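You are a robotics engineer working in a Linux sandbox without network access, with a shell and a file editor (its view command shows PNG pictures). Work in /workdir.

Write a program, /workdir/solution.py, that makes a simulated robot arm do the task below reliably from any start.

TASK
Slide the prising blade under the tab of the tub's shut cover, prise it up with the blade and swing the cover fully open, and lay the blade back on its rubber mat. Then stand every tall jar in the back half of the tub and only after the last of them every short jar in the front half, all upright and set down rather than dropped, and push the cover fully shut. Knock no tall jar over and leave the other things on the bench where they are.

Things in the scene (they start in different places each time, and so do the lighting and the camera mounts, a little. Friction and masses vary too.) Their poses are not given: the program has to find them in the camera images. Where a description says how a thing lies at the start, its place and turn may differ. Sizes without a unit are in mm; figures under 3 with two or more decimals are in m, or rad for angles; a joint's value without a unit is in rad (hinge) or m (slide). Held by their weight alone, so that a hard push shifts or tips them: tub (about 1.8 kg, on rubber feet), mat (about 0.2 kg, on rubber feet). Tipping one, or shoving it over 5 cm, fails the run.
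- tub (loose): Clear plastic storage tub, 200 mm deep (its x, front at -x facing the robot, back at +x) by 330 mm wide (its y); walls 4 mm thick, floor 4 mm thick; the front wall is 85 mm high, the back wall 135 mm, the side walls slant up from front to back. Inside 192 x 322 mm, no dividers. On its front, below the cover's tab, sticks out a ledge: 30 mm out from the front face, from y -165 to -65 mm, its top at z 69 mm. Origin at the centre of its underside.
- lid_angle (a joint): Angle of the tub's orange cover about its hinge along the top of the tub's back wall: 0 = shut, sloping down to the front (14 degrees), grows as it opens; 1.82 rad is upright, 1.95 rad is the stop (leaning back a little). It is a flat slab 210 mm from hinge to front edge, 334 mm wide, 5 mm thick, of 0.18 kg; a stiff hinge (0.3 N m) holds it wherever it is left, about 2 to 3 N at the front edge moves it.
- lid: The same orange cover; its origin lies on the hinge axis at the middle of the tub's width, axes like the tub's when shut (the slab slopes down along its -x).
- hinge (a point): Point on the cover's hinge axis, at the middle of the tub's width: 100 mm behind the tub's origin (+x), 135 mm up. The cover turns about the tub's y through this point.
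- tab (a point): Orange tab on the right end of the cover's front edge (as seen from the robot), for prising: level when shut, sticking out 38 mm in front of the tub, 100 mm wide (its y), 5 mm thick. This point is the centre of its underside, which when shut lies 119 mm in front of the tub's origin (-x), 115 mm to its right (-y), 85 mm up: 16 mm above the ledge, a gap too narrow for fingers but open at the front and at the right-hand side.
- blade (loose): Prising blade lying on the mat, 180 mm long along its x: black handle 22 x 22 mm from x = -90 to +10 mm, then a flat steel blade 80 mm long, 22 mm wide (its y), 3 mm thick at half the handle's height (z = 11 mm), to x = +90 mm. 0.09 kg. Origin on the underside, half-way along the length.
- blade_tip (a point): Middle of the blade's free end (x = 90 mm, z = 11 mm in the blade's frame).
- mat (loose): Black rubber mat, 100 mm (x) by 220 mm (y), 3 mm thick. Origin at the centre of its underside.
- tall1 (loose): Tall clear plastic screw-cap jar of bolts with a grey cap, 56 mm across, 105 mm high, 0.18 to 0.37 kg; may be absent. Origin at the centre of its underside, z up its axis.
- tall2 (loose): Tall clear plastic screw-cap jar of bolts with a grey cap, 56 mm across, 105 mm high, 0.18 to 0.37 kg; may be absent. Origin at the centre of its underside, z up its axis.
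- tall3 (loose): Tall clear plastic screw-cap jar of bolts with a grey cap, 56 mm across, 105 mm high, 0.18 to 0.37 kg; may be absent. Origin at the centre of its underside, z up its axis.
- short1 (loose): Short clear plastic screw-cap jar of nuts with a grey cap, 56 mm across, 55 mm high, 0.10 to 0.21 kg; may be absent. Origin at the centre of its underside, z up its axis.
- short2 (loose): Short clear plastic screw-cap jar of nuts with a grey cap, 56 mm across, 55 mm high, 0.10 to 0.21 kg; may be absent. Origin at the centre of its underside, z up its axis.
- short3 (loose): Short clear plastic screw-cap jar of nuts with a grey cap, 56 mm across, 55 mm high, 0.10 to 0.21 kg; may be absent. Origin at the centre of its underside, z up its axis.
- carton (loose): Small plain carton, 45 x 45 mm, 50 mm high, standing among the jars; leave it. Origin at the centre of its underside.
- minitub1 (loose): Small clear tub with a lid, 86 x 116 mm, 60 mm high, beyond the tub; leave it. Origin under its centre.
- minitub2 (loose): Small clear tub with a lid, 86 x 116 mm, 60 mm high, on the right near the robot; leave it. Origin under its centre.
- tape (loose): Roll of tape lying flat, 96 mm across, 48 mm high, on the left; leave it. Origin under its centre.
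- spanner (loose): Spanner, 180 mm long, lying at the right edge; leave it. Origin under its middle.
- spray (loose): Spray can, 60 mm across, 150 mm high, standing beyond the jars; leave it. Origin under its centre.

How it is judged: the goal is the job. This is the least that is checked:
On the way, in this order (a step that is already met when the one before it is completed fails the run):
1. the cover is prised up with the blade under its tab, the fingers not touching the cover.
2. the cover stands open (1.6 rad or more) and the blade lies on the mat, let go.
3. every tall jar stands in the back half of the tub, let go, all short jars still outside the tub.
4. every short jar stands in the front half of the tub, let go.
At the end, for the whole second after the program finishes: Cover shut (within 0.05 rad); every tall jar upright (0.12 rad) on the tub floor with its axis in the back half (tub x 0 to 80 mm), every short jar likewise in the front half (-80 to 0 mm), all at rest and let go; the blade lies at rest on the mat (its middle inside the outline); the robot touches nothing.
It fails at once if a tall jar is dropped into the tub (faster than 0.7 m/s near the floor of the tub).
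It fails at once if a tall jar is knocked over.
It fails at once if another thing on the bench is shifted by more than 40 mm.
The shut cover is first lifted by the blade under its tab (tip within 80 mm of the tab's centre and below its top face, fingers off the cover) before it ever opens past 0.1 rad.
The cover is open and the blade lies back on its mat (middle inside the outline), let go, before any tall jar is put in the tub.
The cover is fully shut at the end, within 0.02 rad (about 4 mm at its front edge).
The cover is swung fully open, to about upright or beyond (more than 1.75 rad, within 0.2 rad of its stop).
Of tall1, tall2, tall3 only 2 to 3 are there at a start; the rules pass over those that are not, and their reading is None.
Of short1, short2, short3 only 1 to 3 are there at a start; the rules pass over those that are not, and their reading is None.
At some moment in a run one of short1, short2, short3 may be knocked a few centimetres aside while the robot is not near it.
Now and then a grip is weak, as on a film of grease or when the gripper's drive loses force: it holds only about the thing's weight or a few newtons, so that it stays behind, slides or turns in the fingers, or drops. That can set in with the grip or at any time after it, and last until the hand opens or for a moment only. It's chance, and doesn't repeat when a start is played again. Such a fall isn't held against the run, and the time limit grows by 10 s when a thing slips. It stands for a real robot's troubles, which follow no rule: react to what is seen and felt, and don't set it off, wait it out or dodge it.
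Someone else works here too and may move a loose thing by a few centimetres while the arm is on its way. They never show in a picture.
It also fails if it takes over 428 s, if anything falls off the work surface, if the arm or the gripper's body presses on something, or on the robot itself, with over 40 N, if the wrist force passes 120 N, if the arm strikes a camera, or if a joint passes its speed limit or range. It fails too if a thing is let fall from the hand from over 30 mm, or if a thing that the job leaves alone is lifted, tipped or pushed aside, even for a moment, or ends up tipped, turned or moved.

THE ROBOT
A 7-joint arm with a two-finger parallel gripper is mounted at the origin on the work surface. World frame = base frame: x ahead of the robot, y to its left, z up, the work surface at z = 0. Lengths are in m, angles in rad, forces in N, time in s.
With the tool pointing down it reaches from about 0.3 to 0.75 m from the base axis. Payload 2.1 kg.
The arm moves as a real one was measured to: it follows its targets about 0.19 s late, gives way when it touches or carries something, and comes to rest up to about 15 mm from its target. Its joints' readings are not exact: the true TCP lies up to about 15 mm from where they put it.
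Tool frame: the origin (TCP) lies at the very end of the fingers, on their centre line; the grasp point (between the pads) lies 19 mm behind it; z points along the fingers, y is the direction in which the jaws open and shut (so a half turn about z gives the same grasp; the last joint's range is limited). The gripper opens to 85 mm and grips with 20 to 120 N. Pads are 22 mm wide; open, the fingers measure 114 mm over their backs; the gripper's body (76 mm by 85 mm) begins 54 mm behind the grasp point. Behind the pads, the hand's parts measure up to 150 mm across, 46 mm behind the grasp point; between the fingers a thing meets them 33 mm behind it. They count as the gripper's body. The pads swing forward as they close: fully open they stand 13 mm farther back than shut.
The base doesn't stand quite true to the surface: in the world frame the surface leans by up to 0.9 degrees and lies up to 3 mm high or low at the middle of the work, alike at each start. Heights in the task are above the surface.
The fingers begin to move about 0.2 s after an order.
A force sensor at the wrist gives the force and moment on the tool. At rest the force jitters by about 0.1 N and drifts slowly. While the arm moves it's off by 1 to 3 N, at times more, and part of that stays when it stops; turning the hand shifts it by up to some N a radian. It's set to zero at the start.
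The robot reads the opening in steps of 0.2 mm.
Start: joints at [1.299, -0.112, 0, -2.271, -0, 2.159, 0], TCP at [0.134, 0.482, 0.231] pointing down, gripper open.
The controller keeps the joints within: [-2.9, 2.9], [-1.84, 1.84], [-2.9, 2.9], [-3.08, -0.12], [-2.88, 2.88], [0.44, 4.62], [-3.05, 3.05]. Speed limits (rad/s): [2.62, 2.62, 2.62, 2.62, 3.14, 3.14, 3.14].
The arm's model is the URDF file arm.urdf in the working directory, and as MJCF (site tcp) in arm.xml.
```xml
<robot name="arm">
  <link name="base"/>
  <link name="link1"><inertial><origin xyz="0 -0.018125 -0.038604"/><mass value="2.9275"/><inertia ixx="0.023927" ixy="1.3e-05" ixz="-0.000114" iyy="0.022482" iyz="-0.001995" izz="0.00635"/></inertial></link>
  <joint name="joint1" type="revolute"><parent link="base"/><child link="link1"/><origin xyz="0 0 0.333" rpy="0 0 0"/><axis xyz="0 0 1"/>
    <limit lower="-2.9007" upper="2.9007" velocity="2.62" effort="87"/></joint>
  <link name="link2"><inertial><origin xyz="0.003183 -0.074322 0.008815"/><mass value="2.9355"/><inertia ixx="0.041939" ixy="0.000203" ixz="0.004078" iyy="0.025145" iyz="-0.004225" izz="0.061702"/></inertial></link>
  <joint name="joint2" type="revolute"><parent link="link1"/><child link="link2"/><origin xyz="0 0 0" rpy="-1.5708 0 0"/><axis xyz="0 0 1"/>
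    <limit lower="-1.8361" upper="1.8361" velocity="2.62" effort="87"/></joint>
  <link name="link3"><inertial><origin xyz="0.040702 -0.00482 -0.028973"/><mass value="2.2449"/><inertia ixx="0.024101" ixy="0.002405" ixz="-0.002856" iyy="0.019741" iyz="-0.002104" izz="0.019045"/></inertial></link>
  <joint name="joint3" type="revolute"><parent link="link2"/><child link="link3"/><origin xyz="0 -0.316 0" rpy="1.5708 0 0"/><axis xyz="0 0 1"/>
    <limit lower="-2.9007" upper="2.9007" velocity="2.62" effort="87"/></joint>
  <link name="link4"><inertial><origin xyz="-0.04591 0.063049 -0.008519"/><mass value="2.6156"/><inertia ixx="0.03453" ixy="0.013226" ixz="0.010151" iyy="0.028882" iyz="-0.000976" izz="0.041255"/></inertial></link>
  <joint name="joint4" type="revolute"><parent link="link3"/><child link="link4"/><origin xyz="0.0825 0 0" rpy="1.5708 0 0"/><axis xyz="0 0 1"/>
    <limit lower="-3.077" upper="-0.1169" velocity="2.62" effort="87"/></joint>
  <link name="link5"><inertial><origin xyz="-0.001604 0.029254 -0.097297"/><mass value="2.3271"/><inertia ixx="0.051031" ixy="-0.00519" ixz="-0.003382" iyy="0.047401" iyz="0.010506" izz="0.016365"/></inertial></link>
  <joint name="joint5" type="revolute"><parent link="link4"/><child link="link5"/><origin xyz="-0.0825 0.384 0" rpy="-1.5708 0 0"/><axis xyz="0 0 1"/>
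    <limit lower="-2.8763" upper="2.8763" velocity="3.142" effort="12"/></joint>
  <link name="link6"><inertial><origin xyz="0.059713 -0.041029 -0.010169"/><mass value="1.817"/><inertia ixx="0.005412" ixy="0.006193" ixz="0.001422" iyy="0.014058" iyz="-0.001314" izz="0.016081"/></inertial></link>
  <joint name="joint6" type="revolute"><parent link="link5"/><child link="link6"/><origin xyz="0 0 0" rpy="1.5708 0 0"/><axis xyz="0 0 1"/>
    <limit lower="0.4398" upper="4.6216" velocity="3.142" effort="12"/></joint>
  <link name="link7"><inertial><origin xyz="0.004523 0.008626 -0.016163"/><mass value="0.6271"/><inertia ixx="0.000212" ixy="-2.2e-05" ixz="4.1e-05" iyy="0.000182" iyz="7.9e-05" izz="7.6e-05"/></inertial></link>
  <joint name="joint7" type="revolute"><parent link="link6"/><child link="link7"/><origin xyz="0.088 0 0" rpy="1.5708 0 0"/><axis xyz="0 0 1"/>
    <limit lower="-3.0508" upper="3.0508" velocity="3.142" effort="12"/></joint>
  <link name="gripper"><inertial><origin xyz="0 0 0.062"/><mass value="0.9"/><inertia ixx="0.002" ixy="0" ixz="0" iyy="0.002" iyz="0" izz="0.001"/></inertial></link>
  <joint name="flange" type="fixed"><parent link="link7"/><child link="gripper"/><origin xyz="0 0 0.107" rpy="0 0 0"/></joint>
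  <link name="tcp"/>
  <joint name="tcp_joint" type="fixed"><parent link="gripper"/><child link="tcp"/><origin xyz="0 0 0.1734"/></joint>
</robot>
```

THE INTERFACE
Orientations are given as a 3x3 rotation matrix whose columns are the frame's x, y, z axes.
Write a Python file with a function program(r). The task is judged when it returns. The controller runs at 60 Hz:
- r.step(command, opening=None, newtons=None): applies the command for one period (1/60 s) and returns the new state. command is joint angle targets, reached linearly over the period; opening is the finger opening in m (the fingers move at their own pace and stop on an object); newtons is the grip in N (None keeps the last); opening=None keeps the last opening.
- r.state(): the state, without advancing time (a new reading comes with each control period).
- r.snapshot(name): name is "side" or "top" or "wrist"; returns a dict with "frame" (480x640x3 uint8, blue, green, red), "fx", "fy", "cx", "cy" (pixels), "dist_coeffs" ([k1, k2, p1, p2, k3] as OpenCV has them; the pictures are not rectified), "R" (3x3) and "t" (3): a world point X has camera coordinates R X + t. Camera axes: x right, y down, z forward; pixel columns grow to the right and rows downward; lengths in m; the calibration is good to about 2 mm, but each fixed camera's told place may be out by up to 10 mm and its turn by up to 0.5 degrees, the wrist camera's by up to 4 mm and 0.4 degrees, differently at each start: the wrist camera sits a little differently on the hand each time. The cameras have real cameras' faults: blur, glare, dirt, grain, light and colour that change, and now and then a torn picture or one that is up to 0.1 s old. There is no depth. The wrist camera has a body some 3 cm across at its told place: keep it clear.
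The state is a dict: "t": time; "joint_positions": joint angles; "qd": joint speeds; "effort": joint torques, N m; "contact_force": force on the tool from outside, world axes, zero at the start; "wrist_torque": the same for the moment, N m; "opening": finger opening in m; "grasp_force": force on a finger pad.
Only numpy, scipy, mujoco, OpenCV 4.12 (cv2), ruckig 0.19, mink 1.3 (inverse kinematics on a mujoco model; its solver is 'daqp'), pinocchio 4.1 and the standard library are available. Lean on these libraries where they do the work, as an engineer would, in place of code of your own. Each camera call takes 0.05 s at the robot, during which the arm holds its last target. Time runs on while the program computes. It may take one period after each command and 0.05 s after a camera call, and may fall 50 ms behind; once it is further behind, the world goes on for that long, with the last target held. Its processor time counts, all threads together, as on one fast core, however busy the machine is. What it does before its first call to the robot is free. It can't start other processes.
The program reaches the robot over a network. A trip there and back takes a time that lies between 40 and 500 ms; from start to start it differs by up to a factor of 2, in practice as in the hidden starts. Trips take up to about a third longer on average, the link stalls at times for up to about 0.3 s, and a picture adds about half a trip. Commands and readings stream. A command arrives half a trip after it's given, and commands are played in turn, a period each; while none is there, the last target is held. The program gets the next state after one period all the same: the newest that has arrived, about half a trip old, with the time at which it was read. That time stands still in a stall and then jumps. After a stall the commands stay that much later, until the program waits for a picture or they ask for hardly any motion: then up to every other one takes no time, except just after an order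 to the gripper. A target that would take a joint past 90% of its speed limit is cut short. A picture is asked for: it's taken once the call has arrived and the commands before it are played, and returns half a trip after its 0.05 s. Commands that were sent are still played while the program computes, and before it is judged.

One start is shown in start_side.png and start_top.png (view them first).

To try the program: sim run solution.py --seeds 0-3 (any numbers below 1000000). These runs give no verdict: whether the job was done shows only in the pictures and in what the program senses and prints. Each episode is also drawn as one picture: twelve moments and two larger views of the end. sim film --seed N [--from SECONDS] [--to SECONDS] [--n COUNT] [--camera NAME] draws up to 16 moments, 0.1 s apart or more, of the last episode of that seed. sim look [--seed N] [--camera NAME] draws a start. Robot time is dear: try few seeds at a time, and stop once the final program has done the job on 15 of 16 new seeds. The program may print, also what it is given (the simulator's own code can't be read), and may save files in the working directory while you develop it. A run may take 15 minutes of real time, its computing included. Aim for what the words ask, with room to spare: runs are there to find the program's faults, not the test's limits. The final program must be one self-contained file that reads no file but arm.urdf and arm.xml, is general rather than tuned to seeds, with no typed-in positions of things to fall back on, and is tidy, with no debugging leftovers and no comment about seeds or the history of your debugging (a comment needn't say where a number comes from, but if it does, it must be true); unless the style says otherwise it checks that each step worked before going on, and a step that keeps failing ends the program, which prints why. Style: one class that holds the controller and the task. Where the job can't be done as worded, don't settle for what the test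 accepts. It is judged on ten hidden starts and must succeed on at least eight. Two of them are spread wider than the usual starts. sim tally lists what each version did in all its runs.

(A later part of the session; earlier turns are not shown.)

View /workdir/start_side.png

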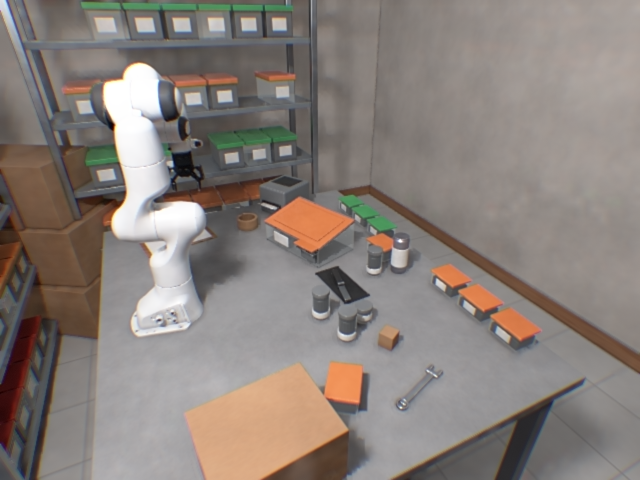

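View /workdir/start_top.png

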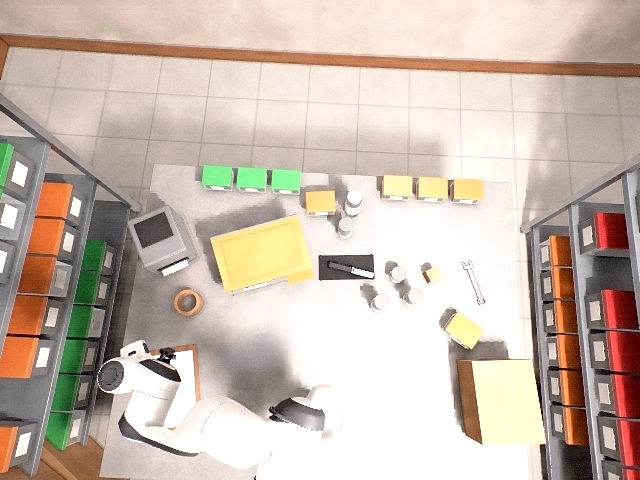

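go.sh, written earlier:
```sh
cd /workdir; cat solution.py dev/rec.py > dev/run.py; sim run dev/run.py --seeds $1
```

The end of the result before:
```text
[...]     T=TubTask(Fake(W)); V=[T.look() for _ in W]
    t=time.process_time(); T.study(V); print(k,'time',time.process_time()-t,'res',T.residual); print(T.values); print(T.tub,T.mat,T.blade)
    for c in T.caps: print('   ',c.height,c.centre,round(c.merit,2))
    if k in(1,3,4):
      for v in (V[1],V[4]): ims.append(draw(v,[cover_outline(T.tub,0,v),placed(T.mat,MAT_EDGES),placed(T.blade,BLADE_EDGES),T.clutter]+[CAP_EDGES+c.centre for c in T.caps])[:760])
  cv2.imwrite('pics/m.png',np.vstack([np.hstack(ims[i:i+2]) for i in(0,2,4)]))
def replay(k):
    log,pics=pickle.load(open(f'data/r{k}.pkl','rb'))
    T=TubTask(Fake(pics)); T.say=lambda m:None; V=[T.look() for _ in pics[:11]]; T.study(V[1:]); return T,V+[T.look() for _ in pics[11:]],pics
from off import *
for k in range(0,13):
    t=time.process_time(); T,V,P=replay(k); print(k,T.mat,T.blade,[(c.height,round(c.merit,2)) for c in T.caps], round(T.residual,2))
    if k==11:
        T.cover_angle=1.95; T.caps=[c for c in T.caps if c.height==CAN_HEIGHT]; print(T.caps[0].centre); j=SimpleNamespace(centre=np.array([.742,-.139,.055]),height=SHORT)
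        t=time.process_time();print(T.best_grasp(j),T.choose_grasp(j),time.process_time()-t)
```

```bash
cd /workdir/dev && cat > t10.py <<'E'
from off import *
ims=[]
for k in range(0,13):
    T,V,P=replay(k)
    c=find_caps(V[1:11],T.jar_area,(CAN_HEIGHT,),least_merit=0.5)
    print(k,[(x.centre.round(3),round(float(x.merit),2)) for x in c])
    if k in (1,9):
        for i in (4,5,6,8): ims.append(cv2.resize(draw(V[i],[CAP_EDGES+x.centre for x in c]),(640,480)))
cv2.imwrite('../pics/m.png',np.vstack([np.hstack(ims[:4]),np.hstack(ims[4:])]))
E
python t10.py
```

View /workdir/pics/m.png

```text
0 [(array([ 0.773, -0.111,  0.15 ]), 1.57), (array([ 0.67 , -0.061,  0.148]), 0.92), (array([ 0.323, -0.285,  0.149]), 0.65), (array([ 0.276, -0.328,  0.151]), 0.61), (array([ 0.509, -0.249,  0.148]), 0.58)]
1 [(array([ 0.726, -0.141,  0.15 ]), 0.8), (array([0.767, 0.107, 0.15 ]), 0.65), (array([ 0.631, -0.166,  0.148]), 0.62), (array([ 0.576, -0.269,  0.151]), 0.62)]
2 [(array([ 0.766, -0.118,  0.15 ]), 1.34), (array([ 0.506, -0.419,  0.151]), 1.07), (array([ 0.699, -0.111,  0.151]), 0.73), (array([ 0.634, -0.096,  0.15 ]), 0.69), (array([ 0.35 , -0.321,  0.15 ]), 0.63)]
3 [(array([ 0.781, -0.094,  0.15 ]), 1.96), (array([ 0.191, -0.49 ,  0.15 ]), 0.86), (array([ 0.641, -0.142,  0.149]), 0.79), (array([ 0.45 , -0.219,  0.149]), 0.77), (array([ 0.538, -0.319,  0.149]), 0.68), (array([ 0.485, -0.407,  0.151]), 0.62)]
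4 [(array([ 0.814, -0.087,  0.148]), 1.5), (array([ 0.725, -0.09 ,  0.15 ]), 0.84), (array([ 0.485, -0.393,  0.15 ]), 0.83), (array([0.742, 0.11 , 0.149]), 0.78), (array([ 0.608, -0.092,  0.151]), 0.69), (array([ 0.324, -0.347,  0.149]), 0.62)]
5 [(array([ 0.818, -0.082,  0.148]), 1.64), (array([ 0.732, -0.084,  0.149]), 0.82), (array([ 0.365, -0.306,  0.148]), 0.75), (array([ 0.522, -0.327,  0.15 ]), 0.59), (array([ 0.46 , -0.218,  0.149]), 0.55)]
6 [(array([ 0.792, -0.076,  0.148]), 1.61), (array([ 0.712, -0.081,  0.15 ]), 0.75), (array([ 0.613, -0.121,  0.148]), 0.72), (array([ 0.476, -0.448,  0.15 ]), 0.71), (array([ 0.406, -0.221,  0.151]), 0.64)]
7 [(array([ 0.797, -0.105,  0.149]), 1.61), (array([ 0.484, -0.405,  0.15 ]), 0.81), (array([ 0.716, -0.103,  0.15 ]), 0.79), (array([ 0.403, -0.144,  0.151]), 0.64), (array([ 0.395, -0.374,  0.147]), 0.57)]
8 [(array([ 0.781, -0.094,  0.15 ]), 1.96), (array([ 0.191, -0.49 ,  0.15 ]), 0.86), (array([ 0.641, -0.142,  0.149]), 0.79), (array([ 0.45 , -0.219,  0.149]), 0.77), (array([ 0.538, -0.319,  0.149]), 0.68), (array([ 0.485, -0.407,  0.151]), 0.62)]
9 [(array([ 0.644, -0.142,  0.149]), 0.97), (array([ 0.71 , -0.145,  0.151]), 0.76), (array([0.743, 0.111, 0.15 ]), 0.64), (array([ 0.288, -0.335,  0.15 ]), 0.63), (array([ 0.51 , -0.384,  0.151]), 0.56)]
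10 [(array([ 0.818, -0.119,  0.148]), 1.37), (array([ 0.731, -0.109,  0.15 ]), 0.89), (array([ 0.557, -0.396,  0.15 ]), 0.77), (array([ 0.459, -0.338,  0.15 ]), 0.77), (array([ 0.526, -0.317,  0.15 ]), 0.65)]
11 [(array([ 0.726, -0.073,  0.148]), 2.01), (array([ 0.636, -0.131,  0.149]), 0.78), (array([ 0.669, -0.068,  0.151]), 0.71), (array([ 0.58 , -0.053,  0.149]), 0.69), (array([ 0.376, -0.276,  0.149]), 0.68), (array([ 0.491, -0.414,  0.15 ]), 0.67)]
12 [(array([ 0.729, -0.138,  0.151]), 0.81), (array([ 0.526, -0.451,  0.15 ]), 0.78), (array([ 0.451, -0.347,  0.151]), 0.68), (array([ 0.647, -0.198,  0.15 ]), 0.66), (array([ 0.432, -0.476,  0.15 ]), 0.65), (array([ 0.396, -0.283,  0.151]), 0.6)]
```

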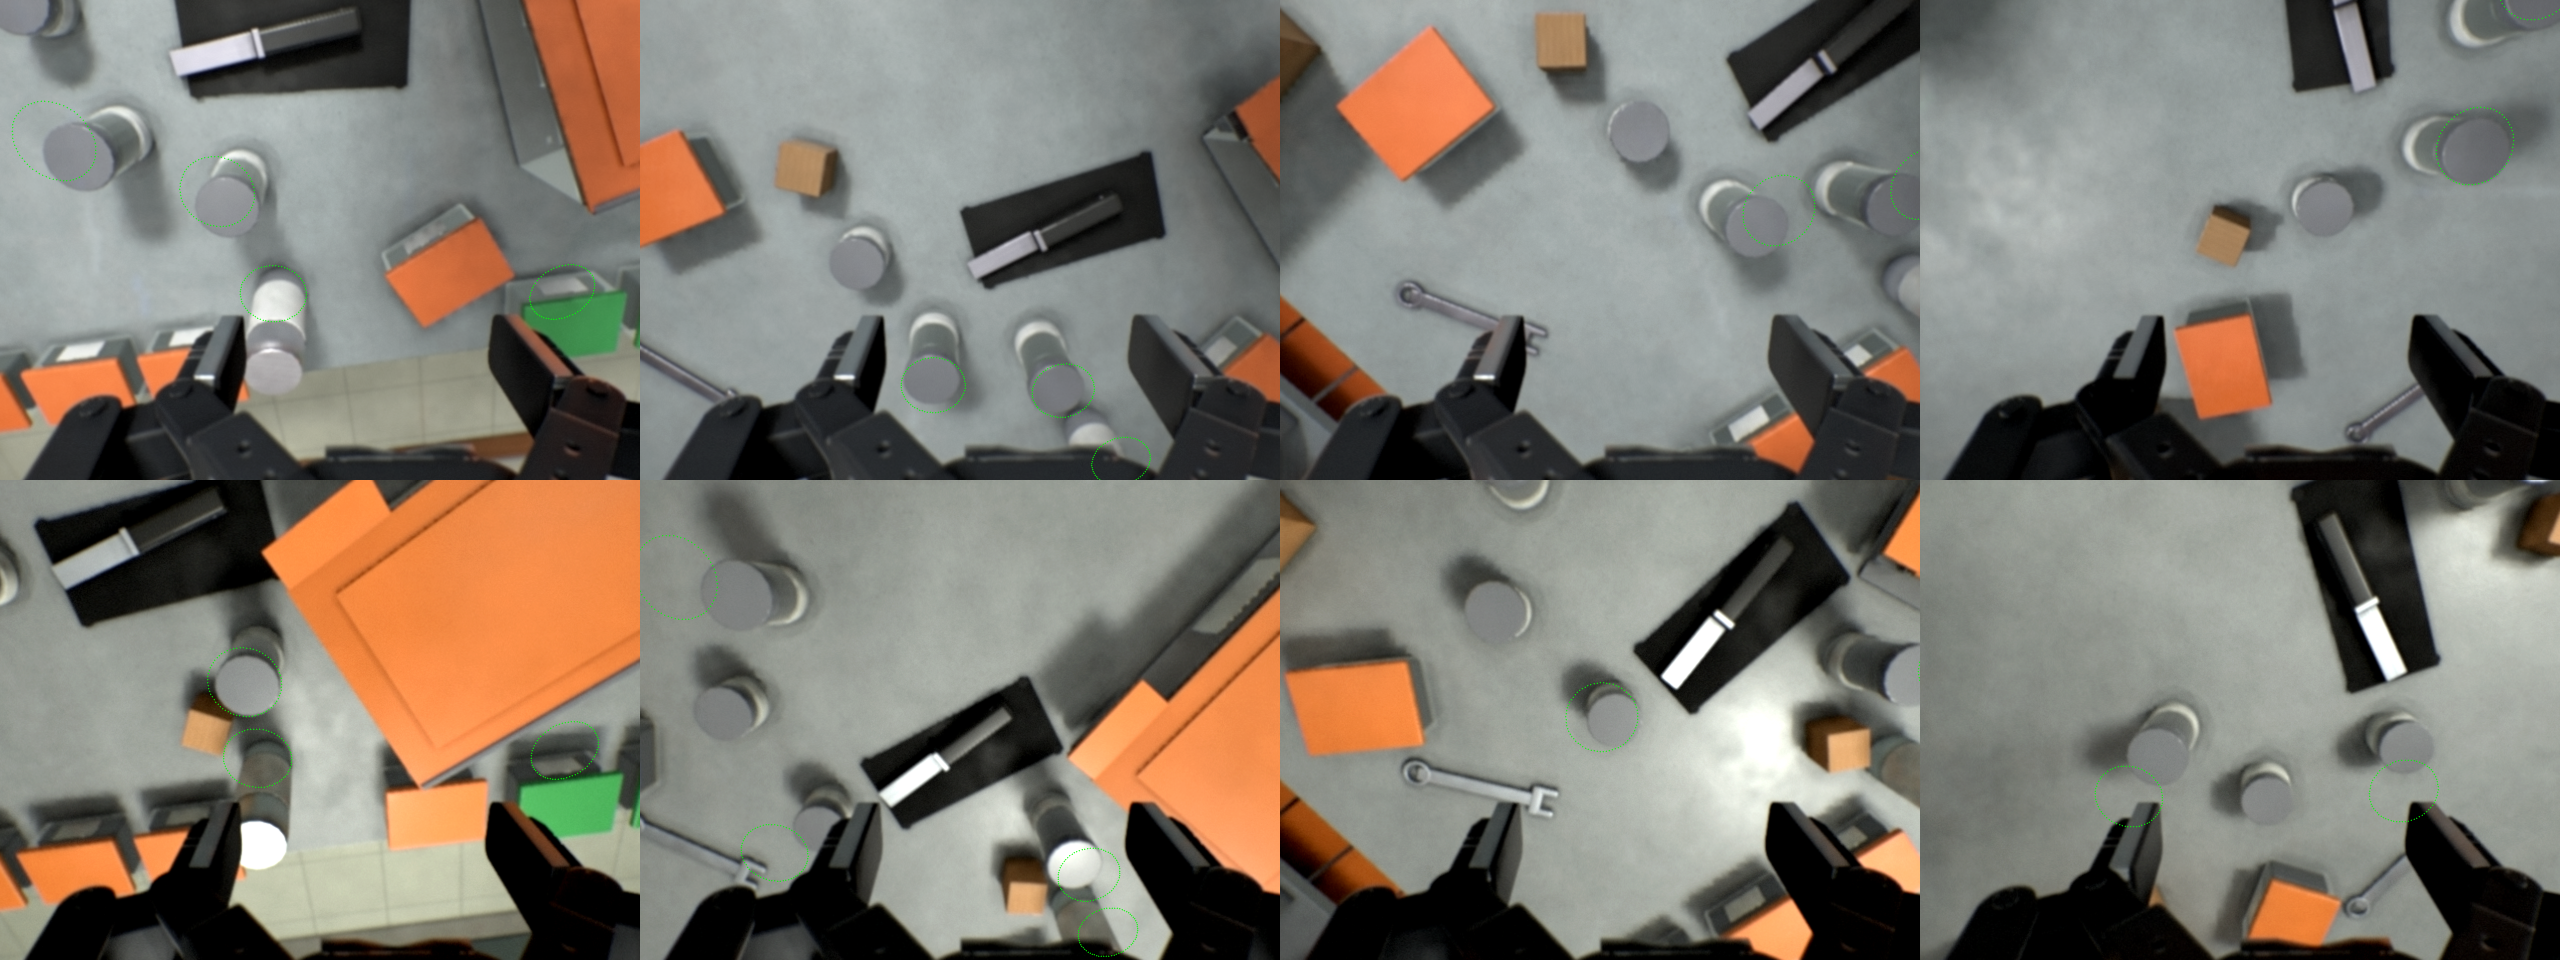

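```bash
cd /workdir && python - <<'E'
s=open('solution.py').read()
def rep(a,b,n=1):
    global s
    assert s.count(a)>=1,a
    s=s.replace(a,b)
rep("""          (-0.12, 0.64, 0.34, 0.0, 0.15), (-0.38, 0.48, 0.34, 0.0, 0.0), (-0.64, 0.62, 0.34, 0.0, 0.0),
          (-0.95, 0.50, 0.34, 0.0, 0.0), (-0.60, 0.50, 0.34, -1.2, 0.0), (-0.15, 0.56, 0.34, 0.0, 0.0),
          (0.15, 0.50, 0.36, 1.2, 0.0)]""","""          (-0.08, 0.65, 0.34, 0.0, 0.30), (-0.38, 0.48, 0.34, 0.0, 0.0), (-0.64, 0.62, 0.34, 0.0, 0.0),
          (-0.95, 0.50, 0.34, 0.0, 0.0), (-0.60, 0.50, 0.34, -1.2, 0.0), (-0.22, 0.66, 0.34, 0.0, 0.32),
          (-0.15, 0.56, 0.34, 0.0, 0.0), (0.15, 0.50, 0.36, 1.2, 0.0)]""")
rep("""        self.caps = find_caps(views, self.jar_area, (SHORT, TALL, CAN_HEIGHT))
""","""        self.note_caps(find_caps(views, self.jar_area, (SHORT, TALL, CAN_HEIGHT)))
""")
rep("""        seen = [cap for cap in seen if apart(cap, stowed + cans) and np.hypot(*cap.centre[:2]) < 0.79]
""","""        seen = [cap for cap in seen
                if apart(cap, stowed + cans) and (cap.height == CAN_HEIGHT or np.hypot(*cap.centre[:2]) < JAR_RANGE)]
""")
rep("HOVER = 0.185\n","HOVER = 0.185\nJAR_RANGE = 0.79\n")
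rep("""        self.say(f"found {len""","""        self.say(f"# caps {[(c.centre.round(3), round(float(c.merit), 2)) for c in self.caps]}")
        self.say(f"found {len""")
open('solution.py','w').write(s)
E
sed -i 's/def replay(k):/def replay(k):\n    n=11 if k<13 else 12/; s/pics\[:11\]/pics[:n]/; s/pics\[11:\]/pics[n:]/' dev/off.py
sh dev/go.sh 114,127,111,140
```

```text
seed 114: ran (246.97 s, 9.62 s of it while the program computed)
  peaks (forces smoothed over 0.04 s; joint_speed as a share of its limit): {'wrist_N': 19.73, 'joint_speed': 0.45}; upsets: ['short3 knocked at 56.1 s']
  printed:
      23.0 s  # caps [(array([ 0.725, -0.071,  0.149]), 2.09), (array([ 0.682, -0.152,  0.055]), 1.67), (array([ 0.368, -0.293,  0.105]), 1.49), (array([ 0.505, -0.432,  0.105]), 1.39)]
      23.0 s  found 2 tall and 1 short jars
      29.1 s  # mat [-0.0004 -0.002   0.     -0.0022]
      29.1 s  # blade [ 0.4957 -0.2005  0.0034  4.3897] clearance 0.03 0.03
      32.6 s  # close [ 0.0001  0.0012 -0.0008]
      35.4 s  # at [ 0.0002 -0.      0.0014  0.0003 -0.0002]
      38.4 s  # in hand [-0.0001 -0.0007 -0.0009  0.0246] 0.9696969696969697 16.57695472240448
      38.4 s  the blade has slipped
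      39.8 s  # laid True [-0.0005  0.0005  0.0069  0.0007 -0.0001]
      46.0 s  # mat [ 0.0003 -0.0001  0.      0.001 ]
      46.0 s  # blade on mat at [-0.0258 -0.0591  0.0034]
      46.0 s  # blade [ 0.4965 -0.1998  0.0034  4.3769] clearance 0.03 0.03
      49.5 s  # close [-0.0062 -0.001  -0.0008]
      52.2 s  # at [0.0001 0.0002 0.001  0.0002 0.0002]
      55.2 s  # in hand [-0.0002  0.0003  0.      0.0421] 0.9696969696969697 100.32418012619019
      59.7 s  # in hand [-0.0009 -0.0003 -0.0018  0.0511] 1.0 100.1823377609253
      59.7 s  # tub [ 0.0016  0.0006  0.     -0.0115] 0.0030258813679646533
      64.0 s  # touch True 0.000977637115822716
      70.2 s  # inserted True [-0.1043 -0.1197  0.0756] 0.0018644389965695451
      73.3 s  # in hand [-0.0002  0.0002 -0.0008  0.0434] 0.9545454545454546 99.81825113296509
      76.9 s  # in hand [-0.0004  0.0003 -0.0013  0.0431] 1.0 100.0693130493164
      80.7 s  # in hand [-0.0012 -0.     -0.0019  0.0619] 1.0 100.20853042602539
      80.7 s  # swung [ 0.1227 -0.12    0.3442] [ 0.128  -0.12    0.3452]
      84.0 s  # mat None
      84.0 s  # in hand [-0.0005  0.0002 -0.0017  0.0399] 1.0 100.09308099746704
      88.3 s  # laid True [ 0.0007  0.0001  0.0016 -0.0002 -0.0012]
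      92.4 s  # mat [0.0007 0.0027 0.     0.0043]
      92.4 s  # blade on mat at [-0.0002 -0.0015  0.0037]
      96.3 s  # tub [-0.0052  0.002   0.      0.0132] 1.9538315927438992
      96.3 s  the cover stands at 1.95 rad
     100.4 s  # sees [(array([-0.0013,  0.0006, -0.002 ]), 1.18)]
     100.4 s  # jar [ 0.367  -0.2926  0.103 ] room 0.018 opening 0.084 turn 0.0007205773941185711 tilt 0.15
     102.5 s  # close [(array([ 0.0001, -0.0007,  0.0023]), 1.45)]
     104.7 s  # at [-0.0003  0.0009  0.0008  0.0003 -0.0007]
     111.4 s  # tub [ 0.0041 -0.0022  0.     -0.0016] 1.9570146265351347
     117.4 s  # down [0.0004 0.0002 0.0005 0.0002 0.0022] 0.054119
     121.7 s  # tub [-0.0028  0.0016  0.      0.0019] 1.9534602830451908
     121.7 s  # placed [(array([ 0.0503, -0.0026,  0.1098]), 1.39)]
     125.9 s  # sees [(array([-0.001 ,  0.0004,  0.0004]), 1.47)]
     125.9 s  # jar [ 0.5039 -0.4312  0.1054] room 0.018 opening 0.084 turn 0.00046247134700949655 tilt 0.15
     128.1 s  # close [(array([ 0.    , -0.0002, -0.0007]), 1.55)]
     130.2 s  # at [-0.0003  0.0005  0.001   0.0001 -0.0007]
     132.5 s  the grip on the jar is no good
     136.0 s  # sees [(array([ 0.0008, -0.0008,  0.0006]), 1.48)]
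     136.0 s  # jar [ 0.5047 -0.432   0.106 ] room 0.01787052930961162 opening 0.084 turn 0.00012857751893391445 tilt 0.15
     138.1 s  # close [(array([ 0.0001, -0.0004, -0.001 ]), 1.5)]
     140.3 s  # at [-0.0004  0.0004  0.0006 -0.0005 -0.0006]
     146.9 s  # tub [ 0.0027 -0.0021  0.      0.    ] 1.9577692624186989
     153.5 s  # down [ 0.0012  0.      0.0033 -0.0004  0.0048] 0.053938
     157.9 s  # tub [-0.003   0.0023  0.     -0.0013] 1.953480076465362
     157.9 s  # placed [(array([0.0532, 0.0833, 0.1081]), 1.59)]
     166.3 s  2 tall jars are stowed
     169.5 s  # sees [(array([ 0.0618,  0.0105, -0.0011]), 1.62)]
     171.5 s  # sees [(array([-0.0009,  0.0005, -0.0008]), 1.2)]
     171.5 s  # jar [ 0.7425 -0.1412  0.053 ] room 0.008082802473564715 opening 0.064 turn 1.3389847522173413 tilt 0.45
     174.7 s  # close [(array([0.0002, 0.0006, 0.0007]), 1.39)]
     176.7 s  # at [0.0001 0.0001 0.0015 0.0005 0.0005]
     179.1 s  the grip on the jar is no good
     183.0 s  # sees [(array([ 0.0006, -0.0003,  0.0001]), 1.22)]
     183.0 s  # jar [ 0.7431 -0.1416  0.0531] room 0.006914089475632896 opening 0.069 turn 1.3396667322465854 tilt 0.45
     186.2 s  # close [(array([0.0004, 0.0006, 0.0006]), 1.52)]
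     188.2 s  # at [0.     0.     0.001  0.0005 0.    ]
     196.6 s  a hemmed-in jar was drawn out
     198.3 s  # sees [(array([-0.001 ,  0.0006, -0.0003]), 1.2)]
     198.3 s  # jar [ 0.722  -0.1756  0.0529] room 0.018 opening 0.084 turn 1.1995145355694692 tilt 0.0
     200.8 s  # close [(array([ 0.001 , -0.0006,  0.002 ]), 1.3)]
     202.9 s  # at [-0.0001  0.0001  0.0003 -0.0003  0.0005]
     208.8 s  # tub [ 0.003  -0.0016  0.     -0.0004] 1.9572817679036303
     215.0 s  # down [ 0.0008  0.0002 -0.0008 -0.0001  0.0009] 0.053938
     219.5 s  # tub [-0.0027  0.0015  0.      0.0016] 1.9534671176920684
     219.5 s  # placed [(array([-0.0445, -0.0026,  0.0602]), 1.34)]
     228.0 s  1 short jars are stowed
     231.8 s  # tub [-0.0014  0.0008  0.      0.0026] 1.932758120450427
     231.8 s  the cover stands at 1.93 rad
     243.0 s  # pressed 0.0010380285986575505
     245.4 s  # tub [ 0.0022 -0.0042  0.     -0.004 ] 0.003240585181711565
     245.4 s  the cover stands at 0.00 rad
     245.4 s  done
    saved 15
seed 127: ran (228.82 s, 8.28 s of it while the program computed)
  peaks (forces smoothed over 0.04 s; joint_speed as a share of its limit): {'wrist_N': 21.48, 'joint_speed': 0.45}; upsets: ['short3 knocked at 31.7 s']
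  printed:
      24.2 s  # caps [(array([ 0.804, -0.163,  0.148]), 1.96), (array([ 0.663, -0.149,  0.105]), 1.75), (array([ 0.307, -0.322,  0.105]), 1.71), (array([ 0.546, -0.391,  0.055]), 1.6), (array([ 0.392, -0.416,  0.055]), 1.5)]
      24.2 s  found 2 tall and 2 short jars
      30.6 s  # mat [-0.0001 -0.0007  0.      0.    ]
      30.6 s  # blade [ 0.5345 -0.2374  0.0039  4.9766] clearance 0.03 0.03
      34.2 s  # close [ 0.     -0.0008 -0.0008]
      37.1 s  # at [0.0002 0.0001 0.0014 0.0004 0.0002]
      40.3 s  # in hand [ 0.0004 -0.0001 -0.0007  0.0027] 1.0 100.32934069633484
      45.3 s  # in hand [-0.0023 -0.0012 -0.0034  0.0559] 1.0 100.12706279754639
      45.3 s  # tub [ 0.0008  0.0006  0.     -0.0043] 0.0010932035885578948
      49.8 s  # touch True 0.0011622391903695212
      56.1 s  # inserted True [-0.1049 -0.1202  0.0759] 0.0012689429334972052
      59.5 s  # in hand [-0.0013 -0.0005 -0.0021  0.047 ] 0.9696969696969697 99.80165362358093
      63.2 s  # in hand [-0.0014 -0.0005 -0.0025  0.0402] 0.9848484848484849 99.95721817016602
      67.3 s  # in hand [-0.002  -0.0009 -0.0029  0.0543] 0.9696969696969697 100.18526673316956
      67.3 s  # swung [ 0.1229 -0.1198  0.3442] [ 0.128  -0.12    0.3452]
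      70.5 s  # mat None
      70.5 s  # in hand [-0.0011 -0.0005 -0.0026  0.0306] 1.0 100.12089729309082
      74.8 s  # laid True [ 0.0006  0.0002  0.0026 -0.0011 -0.0008]
      79.1 s  # mat [0.0005 0.0008 0.     0.0022]
      79.1 s  # blade on mat at [ 0.0018 -0.0004  0.0039]
      83.1 s  # tub [-0.0014 -0.0025  0.      0.0118] 1.9704293081558737
      83.1 s  the cover stands at 1.97 rad
      86.9 s  # sees [(array([-0.0008, -0.0004, -0.0012]), 1.67)]
      86.9 s  # jar [ 0.662  -0.1492  0.1038] room 0.018 opening 0.084 turn -0.44734008868661557 tilt 0.15
      89.2 s  # close [(array([ 0.0003, -0.    , -0.0001]), 1.79)]
      91.5 s  # at [-0.0005  0.0002  0.0012 -0.0001 -0.0005]
      98.2 s  # tub [ 0.0009 -0.0001  0.     -0.0055] 1.9741891348294993
     104.4 s  # down [ 0.0015  0.0003  0.0002 -0.0002  0.0049] 0.054119
     109.0 s  # tub [-0.0033  0.0025  0.     -0.0013] 1.9703956022178393
     109.0 s  # placed [(array([ 0.0519, -0.0039,  0.1084]), 1.73)]
     113.1 s  # sees [(array([-0.0005, -0.0007, -0.0008]), 1.55), (array([ 0.1219, -0.0383, -0.0495]), 1.44)]
     113.1 s  # jar [ 0.307  -0.3224  0.1042] room 0.018 opening 0.084 turn 0.0018868457963968632 tilt 0.15
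     115.5 s  # close [(array([ 0.0006, -0.0002, -0.0007]), 1.51)]
     117.7 s  # at [-0.0006  0.0009  0.0004  0.001  -0.0007]
     124.8 s  # tub [ 0.004  -0.003   0.      0.0053] 1.9738484968762013
     132.3 s  # down [ 0.0016  0.0005 -0.0003 -0.0001  0.0059] 0.054119
     137.0 s  # tub [-0.003   0.0022  0.     -0.0005] 1.970147393698119
     137.0 s  # placed [(array([0.0508, 0.0827, 0.1085]), 1.74)]
     146.0 s  2 tall jars are stowed
     148.6 s  # sees [(array([-0.0009,  0.0006, -0.0002]), 1.45), (array([-0.1169,  0.0318,  0.0003]), 1.42)]
     148.6 s  # jar [ 0.5447 -0.3907  0.0544] room 0.018 opening 0.084 turn 4.627584840677379e-05 tilt 0.0
     151.2 s  # close [(array([-0.0003,  0.0003,  0.0001]), 1.56)]
     153.4 s  # at [ 0.0001  0.      0.0011 -0.0005 -0.0001]
     160.2 s  # tub [ 0.0019  0.      0.     -0.0002] 1.974037406225081
     166.4 s  # down [ 0.0017  0.0004  0.0002 -0.0004  0.0035] 0.053757
     171.2 s  # tub [-0.0026  0.0008  0.     -0.0042] 1.970309795679959
     171.2 s  # placed [(array([-0.0422, -0.0028,  0.0576]), 1.81)]
     175.4 s  # sees [(array([ 0.0372,  0.0552, -0.0025]), 1.35)]
     177.4 s  # sees [(array([-0.0001,  0.0004,  0.0013]), 1.32)]
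     177.4 s  # jar [ 0.4293 -0.3601  0.0538] room 0.018 opening 0.084 turn -0.00042862698161716395 tilt 0.0
     180.1 s  # close [(array([-0.0002, -0.0001, -0.0003]), 1.34)]
     182.3 s  # at [ 0.0002 -0.      0.0008 -0.0005 -0.0004]
     189.3 s  # tub [ 0.0032 -0.0026  0.      0.0031] 1.9742333411655377
     195.7 s  # down [ 0.0018  0.0003 -0.0006 -0.0006  0.004 ] 0.053757
     200.6 s  # tub [-0.0032  0.0029  0.     -0.0038] 1.9703186982584537
     200.6 s  # placed [(array([-0.0432,  0.0808,  0.0584]), 1.75)]
     209.6 s  2 short jars are stowed
     213.2 s  # tub [ 0.0009 -0.0022  0.      0.0022] 1.9709973106490193
     213.2 s  the cover stands at 1.97 rad
     224.7 s  # pressed -0.0005714234130331924
     227.2 s  # tub [ 0.0008  0.0014  0.     -0.0028] 0
     227.2 s  the cover stands at 0.00 rad
     227.2 s  done
    saved 13
seed 111: ran (236.86 s, 8.25 s of it while the program computed)
  peaks (forces smoothed over 0.04 s; joint_speed as a share of its limit): {'wrist_N': 17.94, 'joint_speed': 0.45}; upsets: ['short1 knocked at 13.7 s']
  printed:
      22.9 s  # caps [(array([ 0.656, -0.282,  0.105]), 1.84), (array([ 0.481, -0.397,  0.055]), 1.79), (array([ 0.581, -0.404,  0.105]), 1.78), (array([ 0.539, -0.32 ,  0.105]), 1.65), (array([ 0.816, -0.12 ,  0.149]), 1.33), (array([ 0.642, -0.179,  0.055]), 1.25)]
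      22.9 s  found 3 tall and 2 short jars
      29.8 s  # mat [-0.0008  0.0007  0.     -0.0004]
      29.8 s  # blade [ 0.5371 -0.1042  0.0038  1.7878] clearance 0.02138975253140098 0.02138975253140098
      33.3 s  # close [-0.0005 -0.0003 -0.0008]
      36.0 s  # at [ 0.0001 -0.0002  0.0013  0.0005 -0.0003]
      39.0 s  # in hand [ 0.0002 -0.     -0.0001  0.0056] 0.9848484848484849 100.05693912506104
      42.3 s  # in hand [-0.0003 -0.0005 -0.0007  0.017 ] 0.9848484848484849 100.04510164260864
      42.3 s  # tub [ 0.0017 -0.0006  0.     -0.0093] 0.0010085835042141008
      46.6 s  # touch True 0.001468672037345728
      52.7 s  # inserted True [-0.1062 -0.1196  0.0746] -3.460641791803998e-05
      55.8 s  # in hand [-0.0004 -0.     -0.0003  0.0156] 0.9754630580092921 99.57560062408447
      59.4 s  # in hand [-0.0007  0.     -0.0012  0.0081] 0.9696969696969697 99.70057010650635
      63.2 s  # in hand [-0.001   0.0001 -0.0006  0.0254] 0.9848484848484849 99.8382568359375
      63.2 s  # swung [ 0.1224 -0.1203  0.3446] [ 0.128  -0.12    0.3452]
      66.3 s  # mat None
      66.3 s  # in hand [-0.0001 -0.0002 -0.0009  0.0018] 0.9696969696969697 99.86157774925232
      70.5 s  # laid True [ 0.0008 -0.      0.0023  0.0001 -0.0002]
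      74.5 s  # mat [ 0.0008 -0.0004  0.      0.0005]
      74.5 s  # blade on mat at [0.0009 0.0004 0.004 ]
      78.3 s  # tub [-0.0022 -0.0003  0.      0.0111] 1.9628939195511648
      78.3 s  the cover stands at 1.96 rad
      82.3 s  # sees [(array([-0.0006,  0.    ,  0.0006]), 1.73), (array([-0.0754, -0.122 , -0.0001]), 1.51), (array([-0.0277,  0.0502, -0.0479]), 1.33)]
      83.8 s  # sees [(array([-0.0001,  0.0001,  0.0005]), 1.62), (array([-0.026 ,  0.0503, -0.0501]), 1.61), (array([-0.0746, -0.1221, -0.0009]), 1.51), (array([-0.1177, -0.0376,  0.0001]), 1.29)]
      83.8 s  # jar [ 0.6551 -0.282   0.1061] room 0.018 opening 0.084 turn -0.29896598328829044 tilt 0.15
      85.9 s  # close [(array([-0.0002,  0.0005,  0.0001]), 1.64)]
      88.1 s  # at [-0.0003  0.0001  0.0015 -0.0001 -0.0005]
      94.5 s  # tub [ 0.0011  0.0014  0.     -0.003 ] 1.9602630391379572
     100.8 s  # down [ 0.0014 -0.      0.0041 -0.0003  0.0055] 0.053938
     105.1 s  # tub [-0.0003 -0.0007  0.      0.002 ] 1.9620963827308673
     105.1 s  # placed [(array([ 0.051 , -0.0006,  0.1098]), 1.57)]
     109.3 s  # sees [(array([0.0002, 0.0007, 0.0004]), 1.7), (array([-0.1001,  0.0075, -0.0507]), 1.35)]
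     109.3 s  # jar [ 0.5808 -0.4035  0.1052] room 0.018 opening 0.084 turn -0.0009511129077305336 tilt 0.15
     111.5 s  # close [(array([-0.0002,  0.0003,  0.0002]), 1.77)]
     113.6 s  # at [-0.0003  0.0004  0.0009  0.0001 -0.0006]
     120.4 s  # tub [ 0.0003  0.0007  0.     -0.0013] 1.960092149505564
     127.3 s  # down [0.0011 0.0006 0.0034 0.0001 0.0049] 0.054119
     131.7 s  # tub [-0.0004 -0.0006  0.      0.0005] 1.9619802944904563
     131.7 s  # placed [(array([0.0512, 0.0857, 0.1096]), 1.47)]
     135.6 s  # sees [(array([ 0.002 ,  0.0001, -0.0015]), 1.84), (array([-0.0567, -0.0774, -0.052 ]), 1.67), (array([ 0.093 ,  0.0878, -0.051 ]), 1.54)]
     135.6 s  # jar [ 0.5395 -0.3195  0.1042] room 0.018 opening 0.084 turn 0.296900338648858 tilt 0.15
     137.7 s  # close [(array([-0.    ,  0.0001, -0.0002]), 1.77)]
     139.9 s  # at [-0.0004  0.0005  0.0009  0.0001 -0.0004]
     146.2 s  # tub [0.0004 0.0003 0.     0.0001] 1.9605509713137177
     152.3 s  # down [ 0.0012  0.0002  0.0022 -0.0002  0.0051] 0.054119
     156.7 s  # tub [-0.0003 -0.0005  0.      0.0006] 1.962068589476699
     156.7 s  # placed [(array([ 0.0495, -0.0866,  0.1103]), 1.64)]
     156.7 s  3 tall jars are stowed
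     161.0 s  # sees [(array([ 0.0004,  0.0005, -0.0001]), 1.73)]
     161.0 s  # jar [ 0.4812 -0.3966  0.0537] room 0.018 opening 0.084 turn -0.0009747243789114401 tilt 0.0
     163.4 s  # close [(array([-0.0001,  0.0001, -0.0001]), 1.65)]
     165.4 s  # at [ 0.0002  0.0001  0.0009 -0.0008 -0.0002]
     172.1 s  # tub [ 0.0002  0.0007  0.     -0.0016] 1.9605051439096586
     177.9 s  # down [ 0.0014  0.0006  0.0018 -0.0002  0.0031] 0.053757
     182.3 s  # tub [-0.0001 -0.0005  0.      0.0009] 1.962358751231675
     182.3 s  # placed [(array([-0.0474, -0.0004,  0.0593]), 1.3)]
     186.3 s  # sees [(array([-0.0108, -0.0541, -0.001 ]), 1.67)]
     188.5 s  # sees [(array([-0.0002,  0.0007,  0.0003]), 1.62)]
     188.5 s  # jar [ 0.6307 -0.2322  0.0543] room 0.018 opening 0.084 turn -0.0008012894244756041 tilt 0.0
     190.9 s  # close [(array([-0.0002,  0.0003, -0.    ]), 1.74)]
     193.0 s  # at [ 0.0001  0.0001  0.0008 -0.0006 -0.0001]
     199.0 s  # tub [ 0.0002  0.0003  0.     -0.0004] 1.960378398763485
     205.3 s  # down [ 0.0014  0.0005  0.0017 -0.0006  0.0031] 0.053757
     209.8 s  # tub [-0.0002 -0.0003  0.      0.0008] 1.962141267159143
     209.8 s  # placed [(array([-0.0453,  0.0867,  0.0594]), 1.6)]
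     218.3 s  2 short jars are stowed
     222.1 s  # tub [-0.0006 -0.001   0.      0.0005] 1.9625697311879766
     222.1 s  the cover stands at 1.96 rad
     232.9 s  # pressed 0.001879722255861846
     235.3 s  # tub [ 0.0004  0.0009  0.     -0.0014] 0.0029945593961911055
     235.3 s  the cover stands at 0.00 rad
     235.3 s  done
    saved 14
seed 140: ran (251.93 s, 11.45 s of it while the program computed)
  peaks (forces smoothed over 0.04 s; joint_speed as a share of its limit): {'wrist_N': 16.98, 'joint_speed': 0.45}; upsets: ['short2 knocked at 27.2 s', 'tub was moved 17 mm at 115.6 s']
  printed:
      22.3 s  # caps [(array([ 0.794, -0.091,  0.151]), 2.08), (array([ 0.602, -0.356,  0.105]), 1.71), (array([ 0.506, -0.372,  0.105]), 1.6), (array([ 0.656, -0.178,  0.055]), 1.57), (array([ 0.613, -0.096,  0.055]), 1.45), (array([ 0.405, -0.44 ,  0.105]), 1.43)]
      22.3 s  found 3 tall and 2 short jars
      29.7 s  # mat [ 0.0001  0.0004  0.     -0.0002]
      29.7 s  # blade [ 0.4407 -0.0821  0.0042  1.5548] clearance 0.03 0.03
      33.0 s  # close [-0.0002 -0.0001 -0.0001]
      35.7 s  # at [ 0.0003 -0.0001  0.0011  0.0002 -0.0002]
      37.3 s  # in hand [ 0.0008  0.0003  0.0007 -0.0066] 1.0 22.596160769462585
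      37.3 s  the blade has slipped
      38.8 s  # laid True [ 0.0036 -0.0011 -0.0019  0.0002  0.0026]
      42.7 s  # mat [ 0.0003 -0.      0.      0.0014]
      42.7 s  # blade on mat at [-0.0037  0.009   0.0041]
      42.7 s  # blade [ 0.4448 -0.0832  0.0041  1.5514] clearance 0.03 0.03
      46.0 s  # close [-0.0001  0.0001 -0.    ]
      48.7 s  # at [ 0.0003  0.0001  0.0012  0.     -0.0004]
      50.3 s  # in hand [ 0.0005  0.0002  0.0011 -0.0029] 1.0 3.9557278901338577
      50.3 s  the blade has slipped
      51.7 s  # laid True [ 0.0029 -0.0004 -0.0019  0.0001  0.0018]
      55.6 s  # mat [ 0.0003 -0.0001  0.      0.0006]
      55.6 s  # blade on mat at [-0.0004  0.0089  0.004 ]
      55.6 s  # blade [ 0.4485 -0.0837  0.004   1.5533] clearance 0.03 0.03
      58.9 s  # close [-0.0001  0.0003 -0.0001]
      61.6 s  # at [ 0.0003  0.0001  0.0013  0.     -0.0004]
      64.3 s  # in hand [0.0002 0.     0.0001 0.0004] 1.0 99.52999234199524
      67.2 s  # in hand [-0.0017 -0.0006 -0.0022  0.031 ] 1.0 99.31863069534302
      67.2 s  # tub [ 0.0017  0.0005  0.     -0.0037] 0.0003893149425051126
      71.4 s  # touch True 0.0017197999406392273
      77.4 s  # inserted True [-0.1052 -0.1195  0.0747] 0.0010172261988131426
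      80.4 s  # in hand [-0.0017 -0.0003 -0.002   0.0407] 0.9848484848484849 99.04394030570984
      83.8 s  # in hand [-0.0015 -0.0003 -0.0015  0.0359] 0.8636363636363636 99.18921947479248
      87.5 s  # in hand [-0.0025 -0.0005 -0.0025  0.0561] 0.9848484848484849 99.34490919113159
      87.5 s  # swung [ 0.1221 -0.1206  0.3446] [ 0.128  -0.12    0.3452]
      90.7 s  # mat None
      90.7 s  # in hand [-0.0016 -0.0004 -0.0021  0.0324] 1.0 99.30798053741455
      94.8 s  # laid True [ 0.0008 -0.0003  0.0023 -0.0001  0.0001]
      98.7 s  # mat [ 0.0006 -0.0002  0.      0.0013]
      98.7 s  # blade on mat at [ 0.0004 -0.0001  0.0041]
     102.5 s  # tub [-0.0036  0.0032  0.      0.0039] 1.9272805641552597
     102.5 s  the cover stands at 1.93 rad
     106.4 s  # sees [(array([-0.    , -0.0001, -0.001 ]), 1.47)]
     106.4 s  # jar [ 0.602  -0.3556  0.104 ] room 0.018 opening 0.084 turn 0.597824196563596 tilt 0.15
     108.7 s  # close [(array([ 0.0004,  0.0004, -0.0003]), 1.64)]
     110.8 s  # at [-0.0002  0.0003  0.0011  0.0002 -0.0004]
     116.8 s  the tub has been moved
     116.8 s  # tub [-0.0007  0.0138  0.      0.0014] 1.9289498108697367
     123.1 s  # down [ 0.0013  0.0003  0.002  -0.0001  0.0054] 0.054119
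     127.2 s  # tub [-0.0016  0.0007  0.      0.0011] 1.9283533705042573
     127.2 s  # placed [(array([ 0.0528, -0.0012,  0.1084]), 1.61)]
     131.1 s  # sees [(array([-0.0015, -0.001 , -0.0003]), 1.37), (array([-0.1026, -0.0683, -0.0005]), 1.21)]
     131.1 s  # jar [ 0.5049 -0.3732  0.1047] room 0.018 opening 0.084 turn 0.15206432454500174 tilt 0.15
     133.1 s  # close [(array([ 0.0012,  0.0001, -0.0009]), 1.37)]
     135.2 s  # at [-0.0004  0.0004  0.001   0.     -0.0005]
     141.4 s  # tub [ 0.0019 -0.0014  0.     -0.0022] 1.9302746150952816
     147.8 s  # down [ 0.0015  0.0004  0.0032 -0.0002  0.0059] 0.054119
     152.1 s  # tub [-0.0022  0.0018  0.      0.0013] 1.927820029935381
     152.1 s  # placed [(array([0.0527, 0.084 , 0.1096]), 1.67)]
     156.3 s  # sees [(array([ 0.0018,  0.0004, -0.0005]), 1.49)]
     156.3 s  # jar [ 0.4056 -0.44    0.104 ] room 0.018 opening 0.084 turn -1.0485451501944978 tilt 0.15
     158.3 s  # close [(array([-0.0001, -0.    ,  0.0004]), 1.64)]
     160.4 s  # at [-0.0003  0.0005  0.0009 -0.0002 -0.0003]
     167.0 s  # tub [ 0.0024 -0.0017  0.     -0.0008] 1.9310660894472436
     172.9 s  # down [ 0.0016 -0.0001  0.0021 -0.0004  0.0063] 0.054119
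     177.2 s  # tub [-0.002   0.0016  0.      0.0007] 1.9283350958874725
     177.2 s  # placed [(array([ 0.0528, -0.0892,  0.1085]), 1.58)]
     177.2 s  3 tall jars are stowed
     180.4 s  # sees [(array([-0.0006, -0.0003,  0.0001]), 1.63), (array([-0.0405,  0.0402, -0.003 ]), 1.15)]
     181.8 s  # sees [(array([-0.0001,  0.0001,  0.0003]), 1.53), (array([-0.0409,  0.0411,  0.0006]), 1.31)]
     181.8 s  # jar [ 0.6551 -0.1786  0.0554] room 0.018 opening 0.084 turn -0.30008678876771283 tilt 0.0
     184.1 s  # close [(array([-0.0004,  0.0001, -0.0003]), 1.37)]
     186.1 s  # at [ 0.0002 -0.0001  0.0008 -0.     -0.0001]
     191.9 s  # tub [ 0.002  -0.001   0.     -0.0029] 1.9315436836008197
     197.5 s  # down [ 0.0015  0.0004  0.0024 -0.0001  0.0033] 0.053757
     201.8 s  # tub [-0.0018  0.0012  0.      0.0007] 1.9286342228398425
     201.8 s  # placed [(array([-0.0452, -0.0021,  0.0601]), 1.34)]
     204.9 s  # sees [(array([ 0.0013, -0.0018, -0.0016]), 1.41)]
     204.9 s  # jar [ 0.6155 -0.1393  0.054 ] room 0.018 opening 0.084 turn 0.0022894566310720788 tilt 0.0
     207.2 s  # close [(array([-0.0001,  0.    , -0.0005]), 1.49)]
     209.2 s  # at [ 0.0002  0.      0.001   0.0003 -0.0002]
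     214.8 s  # tub [ 0.0017 -0.0011  0.     -0.0002] 1.9316110263637503
     220.8 s  # down [ 0.0014  0.0005  0.0016 -0.0004  0.0033] 0.053757
     225.3 s  # tub [-0.0013  0.0009  0.      0.0009] 1.9292042346132838
     225.3 s  # placed [(array([-0.0436,  0.0856,  0.0582]), 1.58)]
     233.5 s  2 short jars are stowed
     237.2 s  # tub [-0.0019  0.0016  0.      0.0002] 1.9289244113377626
     237.2 s  the cover stands at 1.93 rad
     248.1 s  # pressed 0.0019274855195131751
     250.4 s  # tub [ 0.0008 -0.0034  0.     -0.001 ] 0
     250.4 s  the cover stands at 0.00 rad
     250.4 s  done
    saved 16
seed 111 drawn, picture: /workdir/pics/film_25_111.png
seed 114 drawn, picture: /workdir/pics/film_25_114.png
seed 127 drawn, picture: /workdir/pics/film_25_127.png
seed 140 drawn, picture: /workdir/pics/film_25_140.png
4 run
```

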